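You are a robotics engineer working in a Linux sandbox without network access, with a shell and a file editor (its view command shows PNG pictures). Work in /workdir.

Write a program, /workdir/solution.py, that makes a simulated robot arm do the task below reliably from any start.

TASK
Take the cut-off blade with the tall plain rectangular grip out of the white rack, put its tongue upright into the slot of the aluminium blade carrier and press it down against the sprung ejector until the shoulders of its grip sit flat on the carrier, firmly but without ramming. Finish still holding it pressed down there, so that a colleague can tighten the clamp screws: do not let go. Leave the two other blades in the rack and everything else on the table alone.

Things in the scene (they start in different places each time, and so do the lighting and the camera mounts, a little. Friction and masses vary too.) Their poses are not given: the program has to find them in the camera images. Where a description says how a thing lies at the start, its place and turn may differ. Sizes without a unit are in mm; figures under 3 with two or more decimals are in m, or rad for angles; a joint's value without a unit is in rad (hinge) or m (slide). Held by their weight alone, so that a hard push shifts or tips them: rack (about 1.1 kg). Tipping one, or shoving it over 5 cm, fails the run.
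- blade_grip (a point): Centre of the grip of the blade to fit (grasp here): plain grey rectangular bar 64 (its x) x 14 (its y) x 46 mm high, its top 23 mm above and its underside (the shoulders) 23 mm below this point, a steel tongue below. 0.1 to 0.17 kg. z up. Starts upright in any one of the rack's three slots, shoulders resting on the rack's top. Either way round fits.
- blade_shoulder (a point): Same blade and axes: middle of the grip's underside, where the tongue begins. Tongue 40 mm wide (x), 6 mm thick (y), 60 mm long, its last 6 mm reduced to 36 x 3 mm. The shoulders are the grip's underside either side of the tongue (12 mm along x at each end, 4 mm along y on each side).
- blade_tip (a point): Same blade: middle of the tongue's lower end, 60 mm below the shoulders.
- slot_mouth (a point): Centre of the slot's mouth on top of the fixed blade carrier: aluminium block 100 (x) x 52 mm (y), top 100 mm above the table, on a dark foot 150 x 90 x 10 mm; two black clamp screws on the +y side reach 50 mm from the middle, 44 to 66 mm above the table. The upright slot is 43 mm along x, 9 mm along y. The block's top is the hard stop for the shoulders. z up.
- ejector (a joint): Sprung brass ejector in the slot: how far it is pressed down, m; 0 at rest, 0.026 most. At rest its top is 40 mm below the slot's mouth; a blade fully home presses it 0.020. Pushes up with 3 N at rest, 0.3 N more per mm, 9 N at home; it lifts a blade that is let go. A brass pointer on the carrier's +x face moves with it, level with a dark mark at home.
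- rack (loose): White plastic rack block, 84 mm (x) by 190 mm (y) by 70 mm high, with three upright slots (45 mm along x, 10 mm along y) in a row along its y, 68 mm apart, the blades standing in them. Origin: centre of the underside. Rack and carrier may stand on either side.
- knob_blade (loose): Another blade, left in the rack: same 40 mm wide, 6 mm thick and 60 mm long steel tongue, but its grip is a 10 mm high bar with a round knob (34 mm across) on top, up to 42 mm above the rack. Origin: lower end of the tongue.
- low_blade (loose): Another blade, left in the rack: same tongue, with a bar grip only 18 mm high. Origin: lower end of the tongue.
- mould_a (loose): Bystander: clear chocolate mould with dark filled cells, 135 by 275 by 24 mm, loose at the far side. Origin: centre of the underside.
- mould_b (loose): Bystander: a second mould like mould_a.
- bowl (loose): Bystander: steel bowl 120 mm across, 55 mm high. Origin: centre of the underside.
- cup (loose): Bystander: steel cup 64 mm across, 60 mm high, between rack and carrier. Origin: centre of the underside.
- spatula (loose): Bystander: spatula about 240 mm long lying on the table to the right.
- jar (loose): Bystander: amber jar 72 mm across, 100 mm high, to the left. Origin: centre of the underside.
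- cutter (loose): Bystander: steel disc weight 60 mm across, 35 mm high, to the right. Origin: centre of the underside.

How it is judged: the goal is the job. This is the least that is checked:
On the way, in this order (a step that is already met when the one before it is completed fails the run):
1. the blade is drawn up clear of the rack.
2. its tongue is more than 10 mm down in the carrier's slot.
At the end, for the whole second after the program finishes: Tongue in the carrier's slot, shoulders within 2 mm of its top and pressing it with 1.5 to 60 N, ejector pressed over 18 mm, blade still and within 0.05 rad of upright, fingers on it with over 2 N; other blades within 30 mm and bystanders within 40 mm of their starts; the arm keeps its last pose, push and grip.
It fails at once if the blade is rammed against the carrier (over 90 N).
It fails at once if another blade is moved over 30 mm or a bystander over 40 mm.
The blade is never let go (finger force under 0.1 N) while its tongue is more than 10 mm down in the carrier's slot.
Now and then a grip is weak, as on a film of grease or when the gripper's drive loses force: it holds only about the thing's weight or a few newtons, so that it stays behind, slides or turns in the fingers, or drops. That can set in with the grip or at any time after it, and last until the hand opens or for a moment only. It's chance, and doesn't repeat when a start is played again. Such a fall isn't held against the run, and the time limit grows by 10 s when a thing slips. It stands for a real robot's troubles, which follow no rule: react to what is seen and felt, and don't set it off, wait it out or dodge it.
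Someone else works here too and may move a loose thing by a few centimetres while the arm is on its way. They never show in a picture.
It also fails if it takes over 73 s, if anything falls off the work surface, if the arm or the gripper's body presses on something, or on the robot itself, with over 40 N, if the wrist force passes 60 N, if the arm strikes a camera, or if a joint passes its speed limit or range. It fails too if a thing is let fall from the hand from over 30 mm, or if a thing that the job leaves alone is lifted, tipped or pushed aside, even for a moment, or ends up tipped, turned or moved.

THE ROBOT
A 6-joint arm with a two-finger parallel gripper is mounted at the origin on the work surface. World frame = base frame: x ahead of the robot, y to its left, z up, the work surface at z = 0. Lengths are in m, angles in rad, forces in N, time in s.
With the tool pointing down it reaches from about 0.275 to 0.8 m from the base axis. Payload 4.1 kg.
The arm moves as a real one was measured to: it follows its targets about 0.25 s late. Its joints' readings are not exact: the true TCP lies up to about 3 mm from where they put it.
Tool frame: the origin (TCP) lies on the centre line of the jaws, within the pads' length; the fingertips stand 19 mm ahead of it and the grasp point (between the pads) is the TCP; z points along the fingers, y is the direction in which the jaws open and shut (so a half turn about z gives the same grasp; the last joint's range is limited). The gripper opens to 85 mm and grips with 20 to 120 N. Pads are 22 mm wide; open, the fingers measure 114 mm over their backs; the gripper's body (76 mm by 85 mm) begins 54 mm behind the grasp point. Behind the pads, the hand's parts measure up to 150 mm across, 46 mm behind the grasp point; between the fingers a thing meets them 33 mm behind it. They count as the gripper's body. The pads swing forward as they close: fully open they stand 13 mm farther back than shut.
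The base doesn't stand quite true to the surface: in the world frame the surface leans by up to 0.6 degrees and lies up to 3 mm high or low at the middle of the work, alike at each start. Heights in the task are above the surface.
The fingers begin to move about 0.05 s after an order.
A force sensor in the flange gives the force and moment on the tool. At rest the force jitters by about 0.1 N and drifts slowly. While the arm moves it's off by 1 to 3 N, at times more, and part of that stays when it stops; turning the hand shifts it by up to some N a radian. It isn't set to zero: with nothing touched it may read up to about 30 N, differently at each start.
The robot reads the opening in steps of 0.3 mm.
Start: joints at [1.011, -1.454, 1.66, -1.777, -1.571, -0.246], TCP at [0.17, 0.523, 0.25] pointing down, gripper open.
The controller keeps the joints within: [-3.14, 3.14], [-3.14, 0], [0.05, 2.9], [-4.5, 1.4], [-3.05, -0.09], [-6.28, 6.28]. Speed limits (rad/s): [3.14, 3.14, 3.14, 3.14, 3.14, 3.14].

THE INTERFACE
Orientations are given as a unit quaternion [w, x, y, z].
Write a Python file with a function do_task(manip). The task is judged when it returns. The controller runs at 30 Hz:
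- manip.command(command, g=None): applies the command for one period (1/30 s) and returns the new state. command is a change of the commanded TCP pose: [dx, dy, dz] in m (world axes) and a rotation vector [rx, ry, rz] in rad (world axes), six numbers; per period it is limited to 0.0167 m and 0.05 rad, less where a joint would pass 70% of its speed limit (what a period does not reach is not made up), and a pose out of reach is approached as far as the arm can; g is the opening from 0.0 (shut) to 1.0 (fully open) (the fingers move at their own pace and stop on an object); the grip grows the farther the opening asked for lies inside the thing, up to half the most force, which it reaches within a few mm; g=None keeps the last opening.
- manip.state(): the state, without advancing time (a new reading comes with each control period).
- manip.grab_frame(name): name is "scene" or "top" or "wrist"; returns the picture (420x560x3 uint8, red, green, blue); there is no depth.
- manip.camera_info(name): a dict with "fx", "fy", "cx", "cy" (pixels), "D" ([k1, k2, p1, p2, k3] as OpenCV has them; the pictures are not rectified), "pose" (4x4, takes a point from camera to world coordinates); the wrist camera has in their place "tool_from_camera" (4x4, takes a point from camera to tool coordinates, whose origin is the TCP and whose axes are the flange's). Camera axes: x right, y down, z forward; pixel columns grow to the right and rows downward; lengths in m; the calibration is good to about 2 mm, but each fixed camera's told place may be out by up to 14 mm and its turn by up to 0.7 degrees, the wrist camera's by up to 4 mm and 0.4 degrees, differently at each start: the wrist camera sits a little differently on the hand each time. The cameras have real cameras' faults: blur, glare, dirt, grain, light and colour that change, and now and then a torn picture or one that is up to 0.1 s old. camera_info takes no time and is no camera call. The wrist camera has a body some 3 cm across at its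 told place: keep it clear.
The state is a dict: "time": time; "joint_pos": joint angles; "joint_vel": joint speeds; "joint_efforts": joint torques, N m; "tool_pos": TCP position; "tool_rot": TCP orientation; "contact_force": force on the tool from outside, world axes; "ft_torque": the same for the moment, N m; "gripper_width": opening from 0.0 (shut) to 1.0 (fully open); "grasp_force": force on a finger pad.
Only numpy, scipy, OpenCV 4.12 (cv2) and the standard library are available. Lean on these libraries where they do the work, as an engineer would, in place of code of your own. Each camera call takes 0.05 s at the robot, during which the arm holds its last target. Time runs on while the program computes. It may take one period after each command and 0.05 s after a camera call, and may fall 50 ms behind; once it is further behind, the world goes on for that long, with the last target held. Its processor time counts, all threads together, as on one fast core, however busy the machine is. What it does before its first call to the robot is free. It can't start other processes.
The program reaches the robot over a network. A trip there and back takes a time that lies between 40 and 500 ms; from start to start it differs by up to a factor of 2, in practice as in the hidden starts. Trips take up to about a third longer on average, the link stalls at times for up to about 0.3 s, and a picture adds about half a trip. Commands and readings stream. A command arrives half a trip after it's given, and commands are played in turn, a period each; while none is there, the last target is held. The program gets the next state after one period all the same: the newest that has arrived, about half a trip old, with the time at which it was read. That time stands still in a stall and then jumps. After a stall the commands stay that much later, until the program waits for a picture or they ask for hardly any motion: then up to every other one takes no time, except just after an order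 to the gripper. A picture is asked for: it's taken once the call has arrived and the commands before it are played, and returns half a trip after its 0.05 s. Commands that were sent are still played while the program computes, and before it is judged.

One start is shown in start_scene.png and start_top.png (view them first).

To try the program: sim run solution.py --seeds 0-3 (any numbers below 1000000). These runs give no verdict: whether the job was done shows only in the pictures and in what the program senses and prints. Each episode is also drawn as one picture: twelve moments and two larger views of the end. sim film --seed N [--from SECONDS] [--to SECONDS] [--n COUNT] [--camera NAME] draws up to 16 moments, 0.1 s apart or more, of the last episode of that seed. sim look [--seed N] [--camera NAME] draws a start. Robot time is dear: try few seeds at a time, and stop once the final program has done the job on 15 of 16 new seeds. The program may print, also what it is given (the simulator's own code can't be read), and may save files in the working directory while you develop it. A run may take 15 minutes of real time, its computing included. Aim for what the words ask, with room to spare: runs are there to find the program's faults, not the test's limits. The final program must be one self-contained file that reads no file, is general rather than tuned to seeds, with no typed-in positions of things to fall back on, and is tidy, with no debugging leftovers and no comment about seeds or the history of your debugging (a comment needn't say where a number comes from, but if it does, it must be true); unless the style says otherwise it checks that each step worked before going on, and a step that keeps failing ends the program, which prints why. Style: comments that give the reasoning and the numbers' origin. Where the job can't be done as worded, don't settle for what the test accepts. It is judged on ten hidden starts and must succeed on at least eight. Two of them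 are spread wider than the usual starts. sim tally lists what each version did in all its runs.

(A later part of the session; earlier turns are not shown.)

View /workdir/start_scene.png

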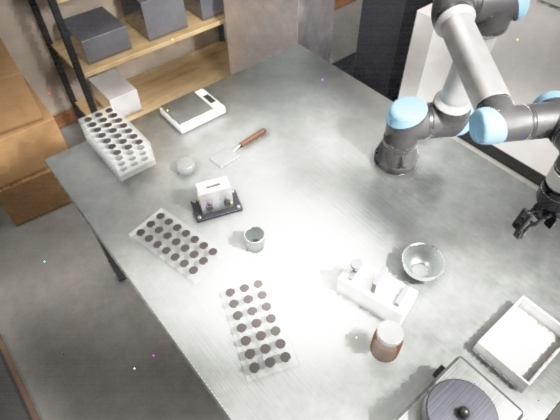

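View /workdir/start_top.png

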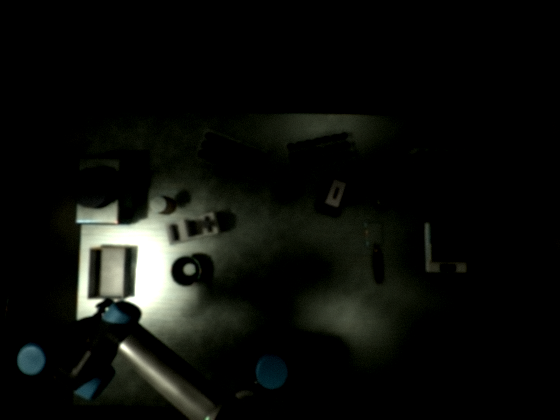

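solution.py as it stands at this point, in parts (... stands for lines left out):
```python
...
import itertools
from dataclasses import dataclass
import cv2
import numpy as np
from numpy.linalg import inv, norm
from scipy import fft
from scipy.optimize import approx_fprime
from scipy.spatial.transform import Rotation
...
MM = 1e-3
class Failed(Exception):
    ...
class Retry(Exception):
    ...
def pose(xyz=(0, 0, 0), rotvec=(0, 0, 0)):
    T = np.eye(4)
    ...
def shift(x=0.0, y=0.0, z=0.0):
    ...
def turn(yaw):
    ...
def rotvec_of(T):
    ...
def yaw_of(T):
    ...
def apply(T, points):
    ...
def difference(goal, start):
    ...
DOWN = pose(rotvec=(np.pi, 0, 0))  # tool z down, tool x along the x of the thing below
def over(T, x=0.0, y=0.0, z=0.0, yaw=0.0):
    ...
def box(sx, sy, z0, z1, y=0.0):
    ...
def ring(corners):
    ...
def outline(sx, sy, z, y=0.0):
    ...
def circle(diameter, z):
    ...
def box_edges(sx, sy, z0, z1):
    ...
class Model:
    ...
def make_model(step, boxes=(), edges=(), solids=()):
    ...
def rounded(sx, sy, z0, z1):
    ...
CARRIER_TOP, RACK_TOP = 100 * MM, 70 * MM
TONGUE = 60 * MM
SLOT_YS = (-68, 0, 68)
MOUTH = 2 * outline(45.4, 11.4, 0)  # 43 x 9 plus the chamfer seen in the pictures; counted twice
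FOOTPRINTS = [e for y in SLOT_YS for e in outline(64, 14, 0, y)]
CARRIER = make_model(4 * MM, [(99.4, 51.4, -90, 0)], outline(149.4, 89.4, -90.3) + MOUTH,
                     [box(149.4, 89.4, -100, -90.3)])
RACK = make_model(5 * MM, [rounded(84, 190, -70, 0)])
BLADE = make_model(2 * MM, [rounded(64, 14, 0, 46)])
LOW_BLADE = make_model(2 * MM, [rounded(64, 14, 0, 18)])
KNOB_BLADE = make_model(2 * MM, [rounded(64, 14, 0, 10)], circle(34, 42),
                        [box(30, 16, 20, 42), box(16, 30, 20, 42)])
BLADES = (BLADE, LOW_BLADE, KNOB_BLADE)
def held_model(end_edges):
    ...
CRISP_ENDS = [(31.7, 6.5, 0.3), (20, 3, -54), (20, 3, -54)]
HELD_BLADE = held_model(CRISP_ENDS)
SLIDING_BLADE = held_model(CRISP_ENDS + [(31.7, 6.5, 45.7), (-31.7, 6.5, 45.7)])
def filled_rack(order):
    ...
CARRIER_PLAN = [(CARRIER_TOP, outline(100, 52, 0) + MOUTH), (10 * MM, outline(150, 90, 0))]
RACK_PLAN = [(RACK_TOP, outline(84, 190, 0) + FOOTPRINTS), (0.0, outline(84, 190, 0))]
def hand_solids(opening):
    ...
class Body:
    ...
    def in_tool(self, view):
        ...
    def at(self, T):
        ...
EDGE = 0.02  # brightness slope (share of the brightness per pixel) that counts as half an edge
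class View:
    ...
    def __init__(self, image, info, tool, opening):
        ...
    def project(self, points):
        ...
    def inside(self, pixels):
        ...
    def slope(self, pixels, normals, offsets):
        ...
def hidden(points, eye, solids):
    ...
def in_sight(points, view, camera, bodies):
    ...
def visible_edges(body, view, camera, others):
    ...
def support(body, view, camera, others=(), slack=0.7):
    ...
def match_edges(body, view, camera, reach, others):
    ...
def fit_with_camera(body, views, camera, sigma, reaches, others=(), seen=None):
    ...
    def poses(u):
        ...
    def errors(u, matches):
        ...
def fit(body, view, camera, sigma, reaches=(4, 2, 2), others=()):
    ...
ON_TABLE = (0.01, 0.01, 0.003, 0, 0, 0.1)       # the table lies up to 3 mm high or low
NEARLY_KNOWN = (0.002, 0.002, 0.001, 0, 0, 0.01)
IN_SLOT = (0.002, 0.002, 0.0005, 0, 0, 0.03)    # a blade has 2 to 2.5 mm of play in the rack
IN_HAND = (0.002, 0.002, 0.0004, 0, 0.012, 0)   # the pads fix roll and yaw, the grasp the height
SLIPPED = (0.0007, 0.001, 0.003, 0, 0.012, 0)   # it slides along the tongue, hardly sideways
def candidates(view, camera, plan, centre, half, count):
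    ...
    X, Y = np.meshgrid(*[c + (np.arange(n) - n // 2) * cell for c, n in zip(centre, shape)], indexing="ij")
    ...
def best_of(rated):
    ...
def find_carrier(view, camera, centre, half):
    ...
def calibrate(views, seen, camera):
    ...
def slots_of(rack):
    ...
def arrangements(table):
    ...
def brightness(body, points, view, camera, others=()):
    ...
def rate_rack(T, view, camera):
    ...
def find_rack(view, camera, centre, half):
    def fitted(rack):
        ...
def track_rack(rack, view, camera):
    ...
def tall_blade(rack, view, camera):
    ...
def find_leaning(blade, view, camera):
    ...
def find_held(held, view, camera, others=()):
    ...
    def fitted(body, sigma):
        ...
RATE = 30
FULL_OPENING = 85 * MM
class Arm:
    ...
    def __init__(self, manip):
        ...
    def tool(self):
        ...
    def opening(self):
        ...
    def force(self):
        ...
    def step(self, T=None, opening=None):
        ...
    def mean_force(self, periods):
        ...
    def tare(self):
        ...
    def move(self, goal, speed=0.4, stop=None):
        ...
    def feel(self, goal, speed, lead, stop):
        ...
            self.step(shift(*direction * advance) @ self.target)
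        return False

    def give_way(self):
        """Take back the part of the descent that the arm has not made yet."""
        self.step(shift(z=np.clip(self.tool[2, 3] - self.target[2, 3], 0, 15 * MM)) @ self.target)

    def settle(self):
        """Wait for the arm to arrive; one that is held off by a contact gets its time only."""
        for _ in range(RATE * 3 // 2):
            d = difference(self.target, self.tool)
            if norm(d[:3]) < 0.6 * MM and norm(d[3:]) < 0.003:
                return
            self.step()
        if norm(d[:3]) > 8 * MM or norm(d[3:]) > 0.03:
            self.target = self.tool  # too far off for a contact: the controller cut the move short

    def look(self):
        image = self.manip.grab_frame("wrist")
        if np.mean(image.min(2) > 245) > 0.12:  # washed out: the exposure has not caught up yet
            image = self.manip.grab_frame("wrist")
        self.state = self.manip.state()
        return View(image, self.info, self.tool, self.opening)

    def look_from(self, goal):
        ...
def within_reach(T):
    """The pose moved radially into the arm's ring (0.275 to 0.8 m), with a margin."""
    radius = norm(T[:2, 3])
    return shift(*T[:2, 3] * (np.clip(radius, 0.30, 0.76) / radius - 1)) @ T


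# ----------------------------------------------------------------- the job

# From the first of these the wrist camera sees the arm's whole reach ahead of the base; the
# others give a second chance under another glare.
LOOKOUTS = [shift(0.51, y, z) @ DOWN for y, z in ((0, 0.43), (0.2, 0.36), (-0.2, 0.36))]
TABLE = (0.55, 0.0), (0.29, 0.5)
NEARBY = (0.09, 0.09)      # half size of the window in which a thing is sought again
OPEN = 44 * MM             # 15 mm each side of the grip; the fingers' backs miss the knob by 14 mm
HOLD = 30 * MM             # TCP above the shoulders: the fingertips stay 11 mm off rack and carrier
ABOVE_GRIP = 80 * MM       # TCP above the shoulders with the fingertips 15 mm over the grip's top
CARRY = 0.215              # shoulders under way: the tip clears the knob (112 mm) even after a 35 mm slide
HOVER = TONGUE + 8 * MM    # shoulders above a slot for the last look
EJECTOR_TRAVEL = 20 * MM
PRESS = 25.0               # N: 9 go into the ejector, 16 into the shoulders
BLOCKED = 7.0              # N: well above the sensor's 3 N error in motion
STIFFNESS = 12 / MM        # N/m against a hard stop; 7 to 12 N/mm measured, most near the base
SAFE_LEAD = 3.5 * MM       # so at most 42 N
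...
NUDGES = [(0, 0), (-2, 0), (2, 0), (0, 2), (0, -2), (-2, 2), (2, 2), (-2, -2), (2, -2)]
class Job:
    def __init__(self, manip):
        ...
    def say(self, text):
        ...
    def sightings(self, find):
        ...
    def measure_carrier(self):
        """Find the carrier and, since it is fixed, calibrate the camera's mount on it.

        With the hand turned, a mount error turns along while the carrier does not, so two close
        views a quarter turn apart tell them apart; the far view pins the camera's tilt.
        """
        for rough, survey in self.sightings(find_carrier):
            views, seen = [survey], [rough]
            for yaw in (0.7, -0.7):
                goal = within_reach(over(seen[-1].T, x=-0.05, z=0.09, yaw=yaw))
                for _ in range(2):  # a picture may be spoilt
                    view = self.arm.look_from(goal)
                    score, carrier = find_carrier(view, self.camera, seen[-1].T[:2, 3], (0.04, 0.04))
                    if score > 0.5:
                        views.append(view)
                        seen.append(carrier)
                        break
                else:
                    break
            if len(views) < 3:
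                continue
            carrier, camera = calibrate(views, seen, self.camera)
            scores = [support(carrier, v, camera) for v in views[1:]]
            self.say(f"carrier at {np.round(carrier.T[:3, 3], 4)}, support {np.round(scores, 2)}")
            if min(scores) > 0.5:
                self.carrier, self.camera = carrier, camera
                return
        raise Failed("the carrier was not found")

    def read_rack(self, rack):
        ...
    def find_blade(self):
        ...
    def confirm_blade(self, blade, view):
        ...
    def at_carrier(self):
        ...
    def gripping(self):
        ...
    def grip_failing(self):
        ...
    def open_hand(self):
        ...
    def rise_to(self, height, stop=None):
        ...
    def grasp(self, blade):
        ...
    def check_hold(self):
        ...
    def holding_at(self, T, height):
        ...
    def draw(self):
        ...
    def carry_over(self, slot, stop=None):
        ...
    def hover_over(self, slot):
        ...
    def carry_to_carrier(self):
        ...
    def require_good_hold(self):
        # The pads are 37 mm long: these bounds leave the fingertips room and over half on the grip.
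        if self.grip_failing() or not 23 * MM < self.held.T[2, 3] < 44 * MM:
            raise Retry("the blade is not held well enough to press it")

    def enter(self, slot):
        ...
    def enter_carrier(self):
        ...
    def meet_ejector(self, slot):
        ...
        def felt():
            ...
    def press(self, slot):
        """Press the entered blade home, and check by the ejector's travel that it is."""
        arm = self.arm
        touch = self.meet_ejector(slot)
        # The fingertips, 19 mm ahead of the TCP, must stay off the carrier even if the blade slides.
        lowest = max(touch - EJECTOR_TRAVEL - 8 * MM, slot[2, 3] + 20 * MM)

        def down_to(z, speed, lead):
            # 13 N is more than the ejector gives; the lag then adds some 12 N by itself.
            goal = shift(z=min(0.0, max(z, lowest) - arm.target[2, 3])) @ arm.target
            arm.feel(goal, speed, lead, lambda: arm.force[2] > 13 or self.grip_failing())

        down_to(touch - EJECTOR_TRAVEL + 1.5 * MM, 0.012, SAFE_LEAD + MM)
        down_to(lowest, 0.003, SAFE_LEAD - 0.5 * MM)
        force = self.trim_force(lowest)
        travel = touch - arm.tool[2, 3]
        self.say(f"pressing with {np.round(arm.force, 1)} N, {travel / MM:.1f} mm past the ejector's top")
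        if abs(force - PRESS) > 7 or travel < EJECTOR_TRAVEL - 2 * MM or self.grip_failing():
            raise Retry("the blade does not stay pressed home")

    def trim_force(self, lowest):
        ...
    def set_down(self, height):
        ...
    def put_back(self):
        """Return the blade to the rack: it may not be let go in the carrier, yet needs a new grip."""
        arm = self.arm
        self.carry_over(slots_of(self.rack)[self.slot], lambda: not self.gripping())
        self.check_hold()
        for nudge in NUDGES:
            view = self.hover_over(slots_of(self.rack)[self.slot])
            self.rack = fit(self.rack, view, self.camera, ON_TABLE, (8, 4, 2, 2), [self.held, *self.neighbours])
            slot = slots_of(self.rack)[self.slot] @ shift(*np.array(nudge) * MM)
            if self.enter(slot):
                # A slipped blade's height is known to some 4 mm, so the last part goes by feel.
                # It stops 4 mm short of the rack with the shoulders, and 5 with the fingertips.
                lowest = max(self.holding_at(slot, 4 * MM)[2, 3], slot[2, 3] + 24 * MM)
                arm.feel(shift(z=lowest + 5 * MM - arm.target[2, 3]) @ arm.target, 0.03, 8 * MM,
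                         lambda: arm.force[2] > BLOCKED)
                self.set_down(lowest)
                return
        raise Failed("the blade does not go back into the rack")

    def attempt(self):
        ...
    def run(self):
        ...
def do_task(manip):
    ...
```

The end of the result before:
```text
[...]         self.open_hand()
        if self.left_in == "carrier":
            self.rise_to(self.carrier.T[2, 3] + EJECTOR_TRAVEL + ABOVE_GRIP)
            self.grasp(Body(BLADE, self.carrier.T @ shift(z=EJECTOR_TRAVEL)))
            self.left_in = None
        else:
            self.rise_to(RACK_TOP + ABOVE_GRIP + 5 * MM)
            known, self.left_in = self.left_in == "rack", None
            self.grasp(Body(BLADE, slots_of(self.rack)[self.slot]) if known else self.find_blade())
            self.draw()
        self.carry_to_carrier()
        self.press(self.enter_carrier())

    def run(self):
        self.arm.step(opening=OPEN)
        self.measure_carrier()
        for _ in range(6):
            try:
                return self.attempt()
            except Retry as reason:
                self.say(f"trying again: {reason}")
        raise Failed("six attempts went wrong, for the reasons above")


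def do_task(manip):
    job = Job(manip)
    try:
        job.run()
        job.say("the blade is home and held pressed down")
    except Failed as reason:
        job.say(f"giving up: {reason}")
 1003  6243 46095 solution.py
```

```bash
cd /workdir; python3 - <<'E'
import pickle,glob,numpy as np
for f in sorted(glob.glob('d/[ijk]*.pkl')):
    V=pickle.load(open(f,'rb'))['views']; s=[(o[1].min(2)>245).mean() for o in V]
    for i in range(len(V)-1):
        if s[i]>.12: print(f,i,round(s[i],2),round(s[i+1],2))
s=open('solution.py').read()
def rep(a,b):
    global s
    assert s.count(a)==1,a
    s=s.replace(a,b)
def between(a,b,new):
    global s
    i=s.index(a); j=s.index(b,i) if b else len(s); s=s[:i]+new+s[j:]
between("    def settle(","    def look(",'''    def arrives(self):
        for _ in range(RATE * 3 // 2):
            d = difference(self.target, self.tool)
            if norm(d[:3]) < 0.6 * MM and norm(d[3:]) < 0.003:
                return True
            self.step()
        return False

    def settle(self):
        """Wait for the arm to reach its target in free space."""
        goal = self.target
        if not self.arrives():
            # The controller cuts a move short near a joint's speed limit and does not make it up.
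            self.target = self.tool
            self.move(goal, 0.2)
            if not self.arrives():
                self.target = self.tool

''')
rep("# washed out: the exposure has not caught up yet","# washed out (about 5% white is usual): ask again")
rep("""# From the first of these the wrist camera sees the arm's whole reach ahead of the base; the
# others give a second chance under another glare.""","""# From the first of these the wrist camera sees about the whole window TABLE (centre, half sizes),
# which is the arm's reach ahead of the base; the others give a second chance under another glare.""")
rep("views a quarter turn apart","views 80 degrees apart")
rep("        # The pads are 37 mm long: these bounds leave the fingertips room and over half on the grip.\n",
    "        # Nearer, the fingertips (19 mm) would reach the carrier; farther, under half the grip is held.\n")
rep("""        if abs(force - PRESS) > 7 or travel < EJECTOR_TRAVEL - 2 * MM or self.grip_failing():""",
"""        # Too little travel is a jam; too much, a blade that slid, with the fingertips for a stop.
        if abs(force - PRESS) > 7 or not -2 * MM < travel - EJECTOR_TRAVEL < 6 * MM or self.grip_failing():""")
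rep("""        self.carry_over(slots_of(self.rack)[self.slot], lambda: not self.gripping())
        self.check_hold()
""","""        slot = slots_of(self.rack)[self.slot]
        if norm(slot[:2, 3] - arm.target[:2, 3]) > 10 * MM:
            self.carry_over(slot, lambda: not self.gripping())
        self.check_hold()
""")
open('solution.py','w').write(s)
E
grep -n "^def \|^class " solution.py | awk -F'[ (:]' '{print $3}' | sort | uniq -d; sim run solution.py --seeds 100-107 | tee v1.txt | grep -v "printed:"
```

```text
seed 100: ran (32.67 s, 1.99 s of it while the program computed)
  peaks (forces smoothed over 0.04 s; joint_speed as a share of its limit): {'wrist_N': 28.53, 'joint_speed': 0.43}
      8.7 s  carrier at [0.5556 0.1562 0.0998], support [0.71 0.83]
     11.2 s  rack at [ 0.5565 -0.2159  0.071 ], score 0.77, blade margin 0.17
     13.2 s  blade at [ 0.5574 -0.2166  0.0708], support 0.69 (as the low one 0.64)
     15.6 s  blade at [ 0.5567 -0.2164  0.071 ], support 0.75 (as the low one 0.44)
     21.5 s  blade held at [-0.2  0.1 29.9] mm, turned 0.2 deg, support 0.60
     23.1 s  blade held at [-0.2  0.3 29.8] mm, turned 0.3 deg, support 0.64
     23.1 s  slot at [0.5561 0.1568 0.1002], support 0.73
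     31.2 s  pressing with [-10.3  -2.2  26.8] N, 20.2 mm past the ejector's top
     31.2 s  the blade is home and held pressed down
seed 101: ran (33.16 s, 2.27 s of it while the program computed)
  peaks (forces smoothed over 0.04 s; joint_speed as a share of its limit): {'wrist_N': 40.05, 'joint_speed': 0.43}
      8.4 s  carrier at [ 0.4788 -0.1282  0.1015], support [0.88 0.91]
     11.1 s  rack at [0.5516 0.1315 0.0677], score 0.74, blade margin 0.21
     13.1 s  blade at [0.5494 0.1322 0.0675], support 0.62 (as the low one 0.55)
     15.5 s  blade at [0.5492 0.1323 0.0674], support 0.68 (as the low one 0.49)
     20.9 s  blade held at [ 0.6 -0.4 29.8] mm, turned 0.1 deg, support 0.61
     22.4 s  blade held at [ 0.6 -0.6 29.7] mm, turned 0.2 deg, support 0.69
     22.4 s  slot at [ 0.4795 -0.128   0.1019], support 0.72
     31.7 s  pressing with [-8.   3.3 26.5] N, 20.1 mm past the ejector's top
     31.7 s  the blade is home and held pressed down
seed 102: ran (35.74 s, 2.01 s of it while the program computed)
  peaks (forces smoothed over 0.04 s; joint_speed as a share of its limit): {'wrist_N': 30.98, 'joint_speed': 0.43}
      9.0 s  carrier at [0.5739 0.146  0.0972], support [0.84 0.9 ]
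     12.0 s  rack at [ 0.5627 -0.3098  0.0698], score 0.81, blade margin 0.16
     14.2 s  blade at [ 0.5515 -0.3777  0.0695], support 0.61 (as the low one 0.32)
     16.7 s  blade at [ 0.5521 -0.3776  0.0696], support 0.73 (as the low one 0.52)
     23.6 s  blade held at [ 0.2 -0.  30. ] mm, turned 0.3 deg, support 0.65
     25.2 s  blade held at [ 0.1 -0.  30. ] mm, turned 0.4 deg, support 0.60
     25.2 s  slot at [0.5746 0.1462 0.0972], support 0.78
     34.2 s  pressing with [-11.1  -1.6  25.2] N, 20.0 mm past the ejector's top
     34.2 s  the blade is home and held pressed down
seed 103: ran (32.84 s, 2.1 s of it while the program computed)
  peaks (forces smoothed over 0.04 s; joint_speed as a share of its limit): {'wrist_N': 22.78, 'joint_speed': 0.41}
      9.3 s  carrier at [ 0.607  -0.3357  0.1018], support [0.8  0.92]
     11.9 s  rack at [0.565  0.1073 0.0667], score 0.78, blade margin 0.20
     13.7 s  blade at [0.5802 0.042  0.0664], support 0.69 (as the low one 0.50)
     16.0 s  blade at [0.5793 0.0419 0.0664], support 0.70 (as the low one 0.50)
     21.9 s  blade held at [-0.1  0.2 29.9] mm, turned 0.4 deg, support 0.62
     23.4 s  blade held at [-0.1  0.1 29.8] mm, turned 0.5 deg, support 0.57
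     23.4 s  slot at [ 0.6075 -0.3352  0.1019], support 0.80
     31.4 s  pressing with [-6.8  3.5 21.9] N, 19.6 mm past the ejector's top
     31.4 s  the blade is home and held pressed down
seed 104: ran (33.91 s, 2.68 s of it while the program computed)
  peaks (forces smoothed over 0.04 s; joint_speed as a share of its limit): {'wrist_N': 22.67, 'joint_speed': 0.42}
      9.3 s  carrier at [0.6122 0.1771 0.0994], support [0.82 0.78]
     12.1 s  rack at [ 0.5339 -0.2497  0.0736], score 0.79, blade margin 0.14
     14.2 s  blade at [ 0.5322 -0.2508  0.0734], support 0.63 (as the low one 0.57)
     16.5 s  blade at [ 0.5326 -0.2509  0.0733], support 0.79 (as the low one 0.53)
     22.8 s  blade held at [ 0.2 -0.2 30.1] mm, turned 0.2 deg, support 0.68
     24.4 s  blade held at [ 0.1 -0.1 30.1] mm, turned 0.4 deg, support 0.68
     24.4 s  slot at [0.6128 0.1771 0.0998], support 0.63
     32.5 s  pressing with [-5.2 -1.5 23.4] N, 20.0 mm past the ejector's top
     32.5 s  the blade is home and held pressed down
seed 105: ran (33.37 s, 3.31 s of it while the program computed)
  peaks (forces smoothed over 0.04 s; joint_speed as a share of its limit): {'wrist_N': 23.01, 'joint_speed': 0.44}
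      9.8 s  carrier at [0.6143 0.0982 0.1001], support [0.83 0.88]
     12.5 s  rack at [ 0.6171 -0.2797  0.073 ], score 0.86, blade margin 0.25
     14.5 s  blade at [ 0.6165 -0.2799  0.0727], support 0.79 (as the low one 0.47)
     16.8 s  blade at [ 0.6164 -0.28    0.0728], support 0.66 (as the low one 0.48)
     22.6 s  blade held at [ 0.4  0.1 30.2] mm, turned 0.2 deg, support 0.61
     24.2 s  blade held at [ 1.1  0.8 30.2] mm, turned 0.4 deg, support 0.70
     24.2 s  slot at [0.6151 0.0982 0.1002], support 0.73
     31.9 s  pressing with [-4.9  0.1 24.1] N, 20.3 mm past the ejector's top
     31.9 s  the blade is home and held pressed down
seed 106: ran (33.04 s, 2.11 s of it while the program computed)
  peaks (forces smoothed over 0.04 s; joint_speed as a share of its limit): {'wrist_N': 27.19, 'joint_speed': 0.42}
      8.9 s  carrier at [ 0.4818 -0.2476  0.1021], support [0.85 0.96]
     11.7 s  rack at [0.5395 0.2005 0.0659], score 0.88, blade margin 0.30
     13.7 s  blade at [0.5381 0.2007 0.0658], support 0.80 (as the low one 0.49)
     16.0 s  blade at [0.5376 0.2008 0.0659], support 0.76 (as the low one 0.59)
     22.3 s  blade held at [ 0.1 -0.8 29.9] mm, turned 0.3 deg, support 0.65
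     23.8 s  blade held at [ 0.  -0.8 29.7] mm, turned 0.5 deg, support 0.68
     23.8 s  slot at [ 0.4822 -0.2475  0.1023], support 0.78
     31.5 s  pressing with [-8.5  5.3 26.5] N, 19.9 mm past the ejector's top
     31.5 s  the blade is home and held pressed down
seed 107: ran (32.61 s, 2.09 s of it while the program computed)
  peaks (forces smoothed over 0.04 s; joint_speed as a share of its limit): {'wrist_N': 27.28, 'joint_speed': 0.43}
      9.1 s  carrier at [0.5083 0.1018 0.0989], support [0.75 0.92]
     11.7 s  rack at [ 0.5735 -0.2885  0.0722], score 0.75, blade margin 0.12
     13.4 s  blade at [ 0.5614 -0.2221  0.0722], support 0.62 (as the low one 0.37)
     15.8 s  blade at [ 0.562  -0.2219  0.0719], support 0.67 (as the low one 0.39)
     21.7 s  blade held at [-0.   0.5 30. ] mm, turned 0.0 deg, support 0.70
     23.3 s  blade held at [-0.2  0.5 30.1] mm, turned 0.1 deg, support 0.73
     23.3 s  slot at [0.5088 0.1019 0.099 ], support 0.72
     31.2 s  pressing with [-7.9 -0.2 27. ] N, 20.1 mm past the ejector's top
     31.2 s  the blade is home and held pressed down
seed 100 drawn, picture: /workdir/pics/film_42_100.png
seed 101 drawn, picture: /workdir/pics/film_42_101.png
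seed 102 drawn, picture: /workdir/pics/film_42_102.png
seed 103 drawn, picture: /workdir/pics/film_42_103.png
seed 104 drawn, picture: /workdir/pics/film_42_104.png
seed 105 drawn, picture: /workdir/pics/film_42_105.png
seed 106 drawn, picture: /workdir/pics/film_42_106.png
seed 107 drawn, picture: /workdir/pics/film_42_107.png
8 run
```

View /workdir/pics/film_42_101.png

```bash
cd /workdir; md5sum solution.py; sim run solution.py --seeds 108-115 | tee v2.txt | grep -v "printed:"
```

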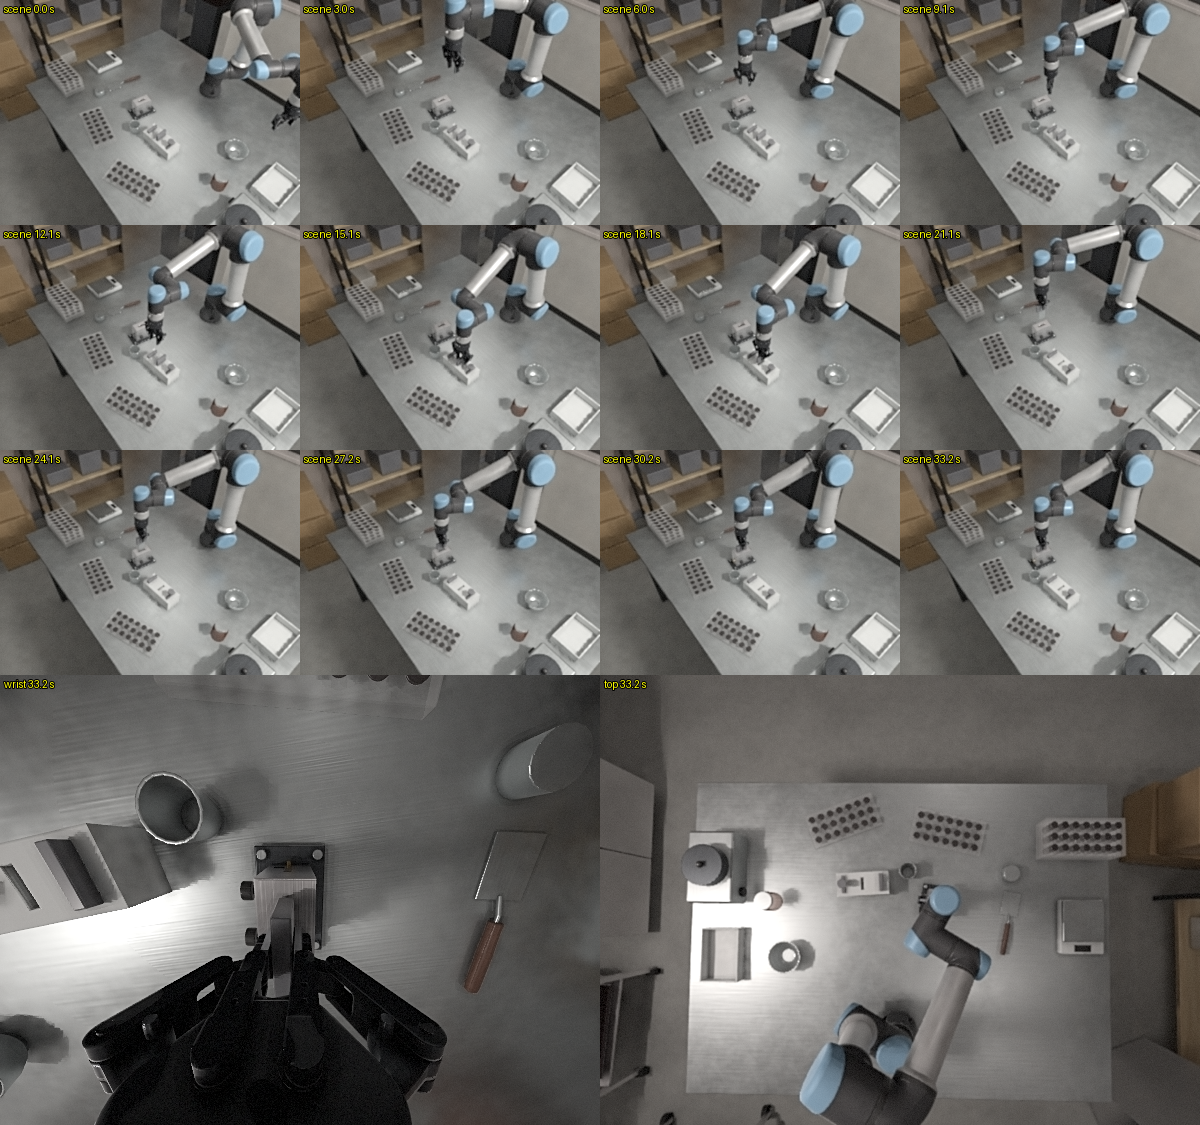

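```text
4796b98fa8a91c29883ccbf0bd2100d9  solution.py
seed 108: ran (34.1 s, 1.92 s of it while the program computed)
  peaks (forces smoothed over 0.04 s; joint_speed as a share of its limit): {'wrist_N': 37.83, 'joint_speed': 0.43}
      8.8 s  carrier at [0.4571 0.1494 0.0985], support [0.86 0.76]
     11.4 s  rack at [ 0.591  -0.1909  0.069 ], score 0.78, blade margin 0.18
     13.2 s  blade at [ 0.5974 -0.1237  0.0689], support 0.72 (as the low one 0.34)
     15.6 s  blade at [ 0.5969 -0.1237  0.0689], support 0.77 (as the low one 0.48)
     21.4 s  blade held at [ 0.3  0.4 30.1] mm, turned 0.2 deg, support 0.66
     23.0 s  blade held at [ 0.1  0.5 30.2] mm, turned 0.2 deg, support 0.73
     23.0 s  slot at [0.4574 0.1494 0.0987], support 0.81
     32.6 s  pressing with [-9.4 -1.2 27.3] N, 20.1 mm past the ejector's top
     32.6 s  the blade is home and held pressed down
seed 109: ran (37.23 s, 2.12 s of it while the program computed)
  peaks (forces smoothed over 0.04 s; joint_speed as a share of its limit): {'wrist_N': 34.9, 'joint_speed': 0.43}
      9.2 s  carrier at [ 0.415  -0.1828  0.1016], support [0.83 0.89]
     12.2 s  rack at [0.6005 0.2565 0.0654], score 0.80, blade margin 0.20
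     14.6 s  blade at [0.6067 0.3249 0.0652], support 0.82 (as the low one 0.52)
     17.0 s  blade at [0.6066 0.3251 0.0653], support 0.74 (as the low one 0.47)
     24.1 s  blade held at [ 0.5 -0.7 29.8] mm, turned 0.3 deg, support 0.67
     25.8 s  blade held at [ 0.4 -0.9 29.7] mm, turned 0.4 deg, support 0.65
     25.8 s  slot at [ 0.415  -0.1826  0.102 ], support 0.87
     35.7 s  pressing with [-3.8  4.1 26.7] N, 19.6 mm past the ejector's top
     35.7 s  the blade is home and held pressed down
seed 110: ran (31.9 s, 1.92 s of it while the program computed)
  peaks (forces smoothed over 0.04 s; joint_speed as a share of its limit): {'wrist_N': 21.53, 'joint_speed': 0.42}
      8.8 s  carrier at [ 0.5804 -0.2434  0.1026], support [0.74 0.88]
     11.4 s  rack at [0.6151 0.2328 0.0663], score 0.64, blade margin 0.18
     13.2 s  blade at [0.6122 0.1654 0.0661], support 0.59 (as the low one 0.55)
     15.6 s  blade at [0.6109 0.1654 0.0662], support 0.75 (as the low one 0.53)
     21.7 s  blade held at [ 1.5 -0.1 30. ] mm, turned -1.7 deg, support 0.56
     23.2 s  blade held at [ 1.7 -0.3 30.1] mm, turned -0.3 deg, support 0.63
     23.2 s  slot at [ 0.5807 -0.2429  0.1027], support 0.79
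     30.5 s  pressing with [-5.7  3.5 22.4] N, 18.6 mm past the ejector's top
     30.5 s  the blade is home and held pressed down
seed 111: ran (34.31 s, 1.93 s of it while the program computed)
  peaks (forces smoothed over 0.04 s; joint_speed as a share of its limit): {'wrist_N': 29.18, 'joint_speed': 0.43}
      8.6 s  carrier at [0.6025 0.23   0.0998], support [0.7 0.9]
     11.9 s  rack at [ 0.4592 -0.3514  0.0729], score 0.85, blade margin 0.15
     13.8 s  blade at [ 0.4578 -0.3516  0.0726], support 0.66 (as the low one 0.59)
     16.2 s  blade at [ 0.4571 -0.3515  0.0726], support 0.74 (as the low one 0.48)
     23.0 s  blade held at [ 0.4  0.1 30. ] mm, turned 0.2 deg, support 0.57
     24.5 s  blade held at [ 0.3  0.2 30. ] mm, turned 0.4 deg, support 0.61
     24.5 s  slot at [0.6029 0.2299 0.0995], support 0.77
     32.9 s  pressing with [-11.7  -3.3  27. ] N, 19.8 mm past the ejector's top
     32.9 s  the blade is home and held pressed down
seed 112: ran (36.05 s, 2.13 s of it while the program computed)
  peaks (forces smoothed over 0.04 s; joint_speed as a share of its limit): {'wrist_N': 31.86, 'joint_speed': 0.43}
      9.1 s  carrier at [0.4232 0.2856 0.099 ], support [0.8 0.9]
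     12.5 s  rack at [ 0.5521 -0.1706  0.0714], score 0.83, blade margin 0.15
     14.4 s  blade at [ 0.5747 -0.107   0.0711], support 0.64 (as the low one 0.63)
     17.0 s  blade at [ 0.5734 -0.1068  0.0711], support 0.65 (as the low one 0.45)
     23.5 s  blade held at [-0.2  0.2 30.1] mm, turned 0.4 deg, support 0.69
     25.1 s  blade held at [-0.3  0.3 30.1] mm, turned 0.5 deg, support 0.71
     25.1 s  slot at [0.4235 0.2858 0.099 ], support 0.84
     34.6 s  pressing with [-6.1 -3.1 23.4] N, 20.2 mm past the ejector's top
     34.6 s  the blade is home and held pressed down
seed 113: ran (51.51 s, 3.45 s of it while the program computed)
  peaks (forces smoothed over 0.04 s; joint_speed as a share of its limit): {'wrist_N': 27.33, 'joint_speed': 0.61}
      8.8 s  carrier at [0.4202 0.1611 0.0998], support [0.78 0.87]
     11.5 s  rack at [ 0.5288 -0.231   0.0721], score 0.81, blade margin 0.09
     13.7 s  blade at [ 0.5338 -0.2978  0.0719], support 0.68 (as the low one 0.66)
     16.0 s  blade at [ 0.5335 -0.2975  0.072 ], support 0.79 (as the low one 0.54)
     19.0 s  trying again: the grip slipped while drawing the blade
     20.4 s  blade at [ 0.5336 -0.2969  0.0719], support 0.78 (as the low one 0.38)
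     22.8 s  blade at [ 0.5333 -0.2967  0.072 ], support 0.82 (as the low one 0.57)
     25.5 s  trying again: the grip slipped while drawing the blade
     27.0 s  blade at [ 0.5336 -0.2963  0.0719], support 0.81 (as the low one 0.49)
     29.4 s  blade at [ 0.5332 -0.2961  0.0719], support 0.81 (as the low one 0.59)
     35.9 s  blade held at [-0.1 -0.5 29.9] mm, turned -2.2 deg, support 0.70
     37.5 s  blade held at [-0.2 -0.4 29.8] mm, turned -2.7 deg, support 0.67
     37.5 s  slot at [0.42   0.1617 0.0994], support 0.78
     40.4 s  the tongue did not go in, force [-2.2  0.1  8.6] N
     41.6 s  blade held at [-0.2 -0.4 29.7] mm, turned -2.7 deg, support 0.67
     41.6 s  slot at [0.4199 0.1617 0.0995], support 0.78
     49.9 s  pressing with [-5.4 -1.  27.6] N, 19.8 mm past the ejector's top
     49.9 s  the blade is home and held pressed down
seed 114: ran (33.3 s, 2.02 s of it while the program computed)
  peaks (forces smoothed over 0.04 s; joint_speed as a share of its limit): {'wrist_N': 35.28, 'joint_speed': 0.43}
      8.4 s  carrier at [ 0.4588 -0.1608  0.1   ], support [0.77 0.88]
     10.9 s  rack at [0.4257 0.202  0.065 ], score 0.82, blade margin 0.20
     12.8 s  blade at [0.4236 0.2032 0.0648], support 0.70 (as the low one 0.50)
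     15.1 s  blade at [0.4226 0.203  0.065 ], support 0.78 (as the low one 0.64)
     21.1 s  blade held at [ 0.5 -0.4 30. ] mm, turned 0.2 deg, support 0.47
     22.7 s  blade held at [ 0.4 -1.1 29.9] mm, turned 0.3 deg, support 0.52
     22.7 s  slot at [ 0.4592 -0.1607  0.1004], support 0.78
     31.7 s  pressing with [-5.   3.4 21.2] N, 20.2 mm past the ejector's top
     31.7 s  the blade is home and held pressed down
seed 115: ran (38.13 s, 2.35 s of it while the program computed)
  peaks (forces smoothed over 0.04 s; joint_speed as a share of its limit): {'wrist_N': 30.0, 'joint_speed': 0.42}
      8.9 s  carrier at [ 0.4316 -0.2788  0.0999], support [0.71 0.8 ]
     11.7 s  rack at [0.5357 0.2409 0.0683], score 0.66, blade margin 0.05
     13.6 s  trying again: the rack has been moved
     15.8 s  rack at [0.5326 0.2536 0.0621], score 0.76, blade margin 0.21
     17.7 s  blade at [0.5311 0.2547 0.062 ], support 0.80 (as the low one 0.52)
     20.0 s  blade at [0.5311 0.2546 0.062 ], support 0.67 (as the low one 0.53)
     26.7 s  blade held at [ 0.  -0.1 30. ] mm, turned -0.5 deg, support 0.59
     28.2 s  blade held at [ 0.  -0.5 29.9] mm, turned -0.2 deg, support 0.56
     28.2 s  slot at [ 0.4322 -0.2789  0.1008], support 0.78
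     36.5 s  pressing with [-5.4  4.2 23.7] N, 20.0 mm past the ejector's top
     36.5 s  the blade is home and held pressed down
seed 108 drawn, picture: /workdir/pics/film_50_108.png
seed 109 drawn, picture: /workdir/pics/film_50_109.png
seed 110 drawn, picture: /workdir/pics/film_50_110.png
seed 111 drawn, picture: /workdir/pics/film_50_111.png
seed 112 drawn, picture: /workdir/pics/film_50_112.png
seed 113 drawn, picture: /workdir/pics/film_50_113.png
seed 114 drawn, picture: /workdir/pics/film_50_114.png
seed 115 drawn, picture: /workdir/pics/film_50_115.png
8 run
```

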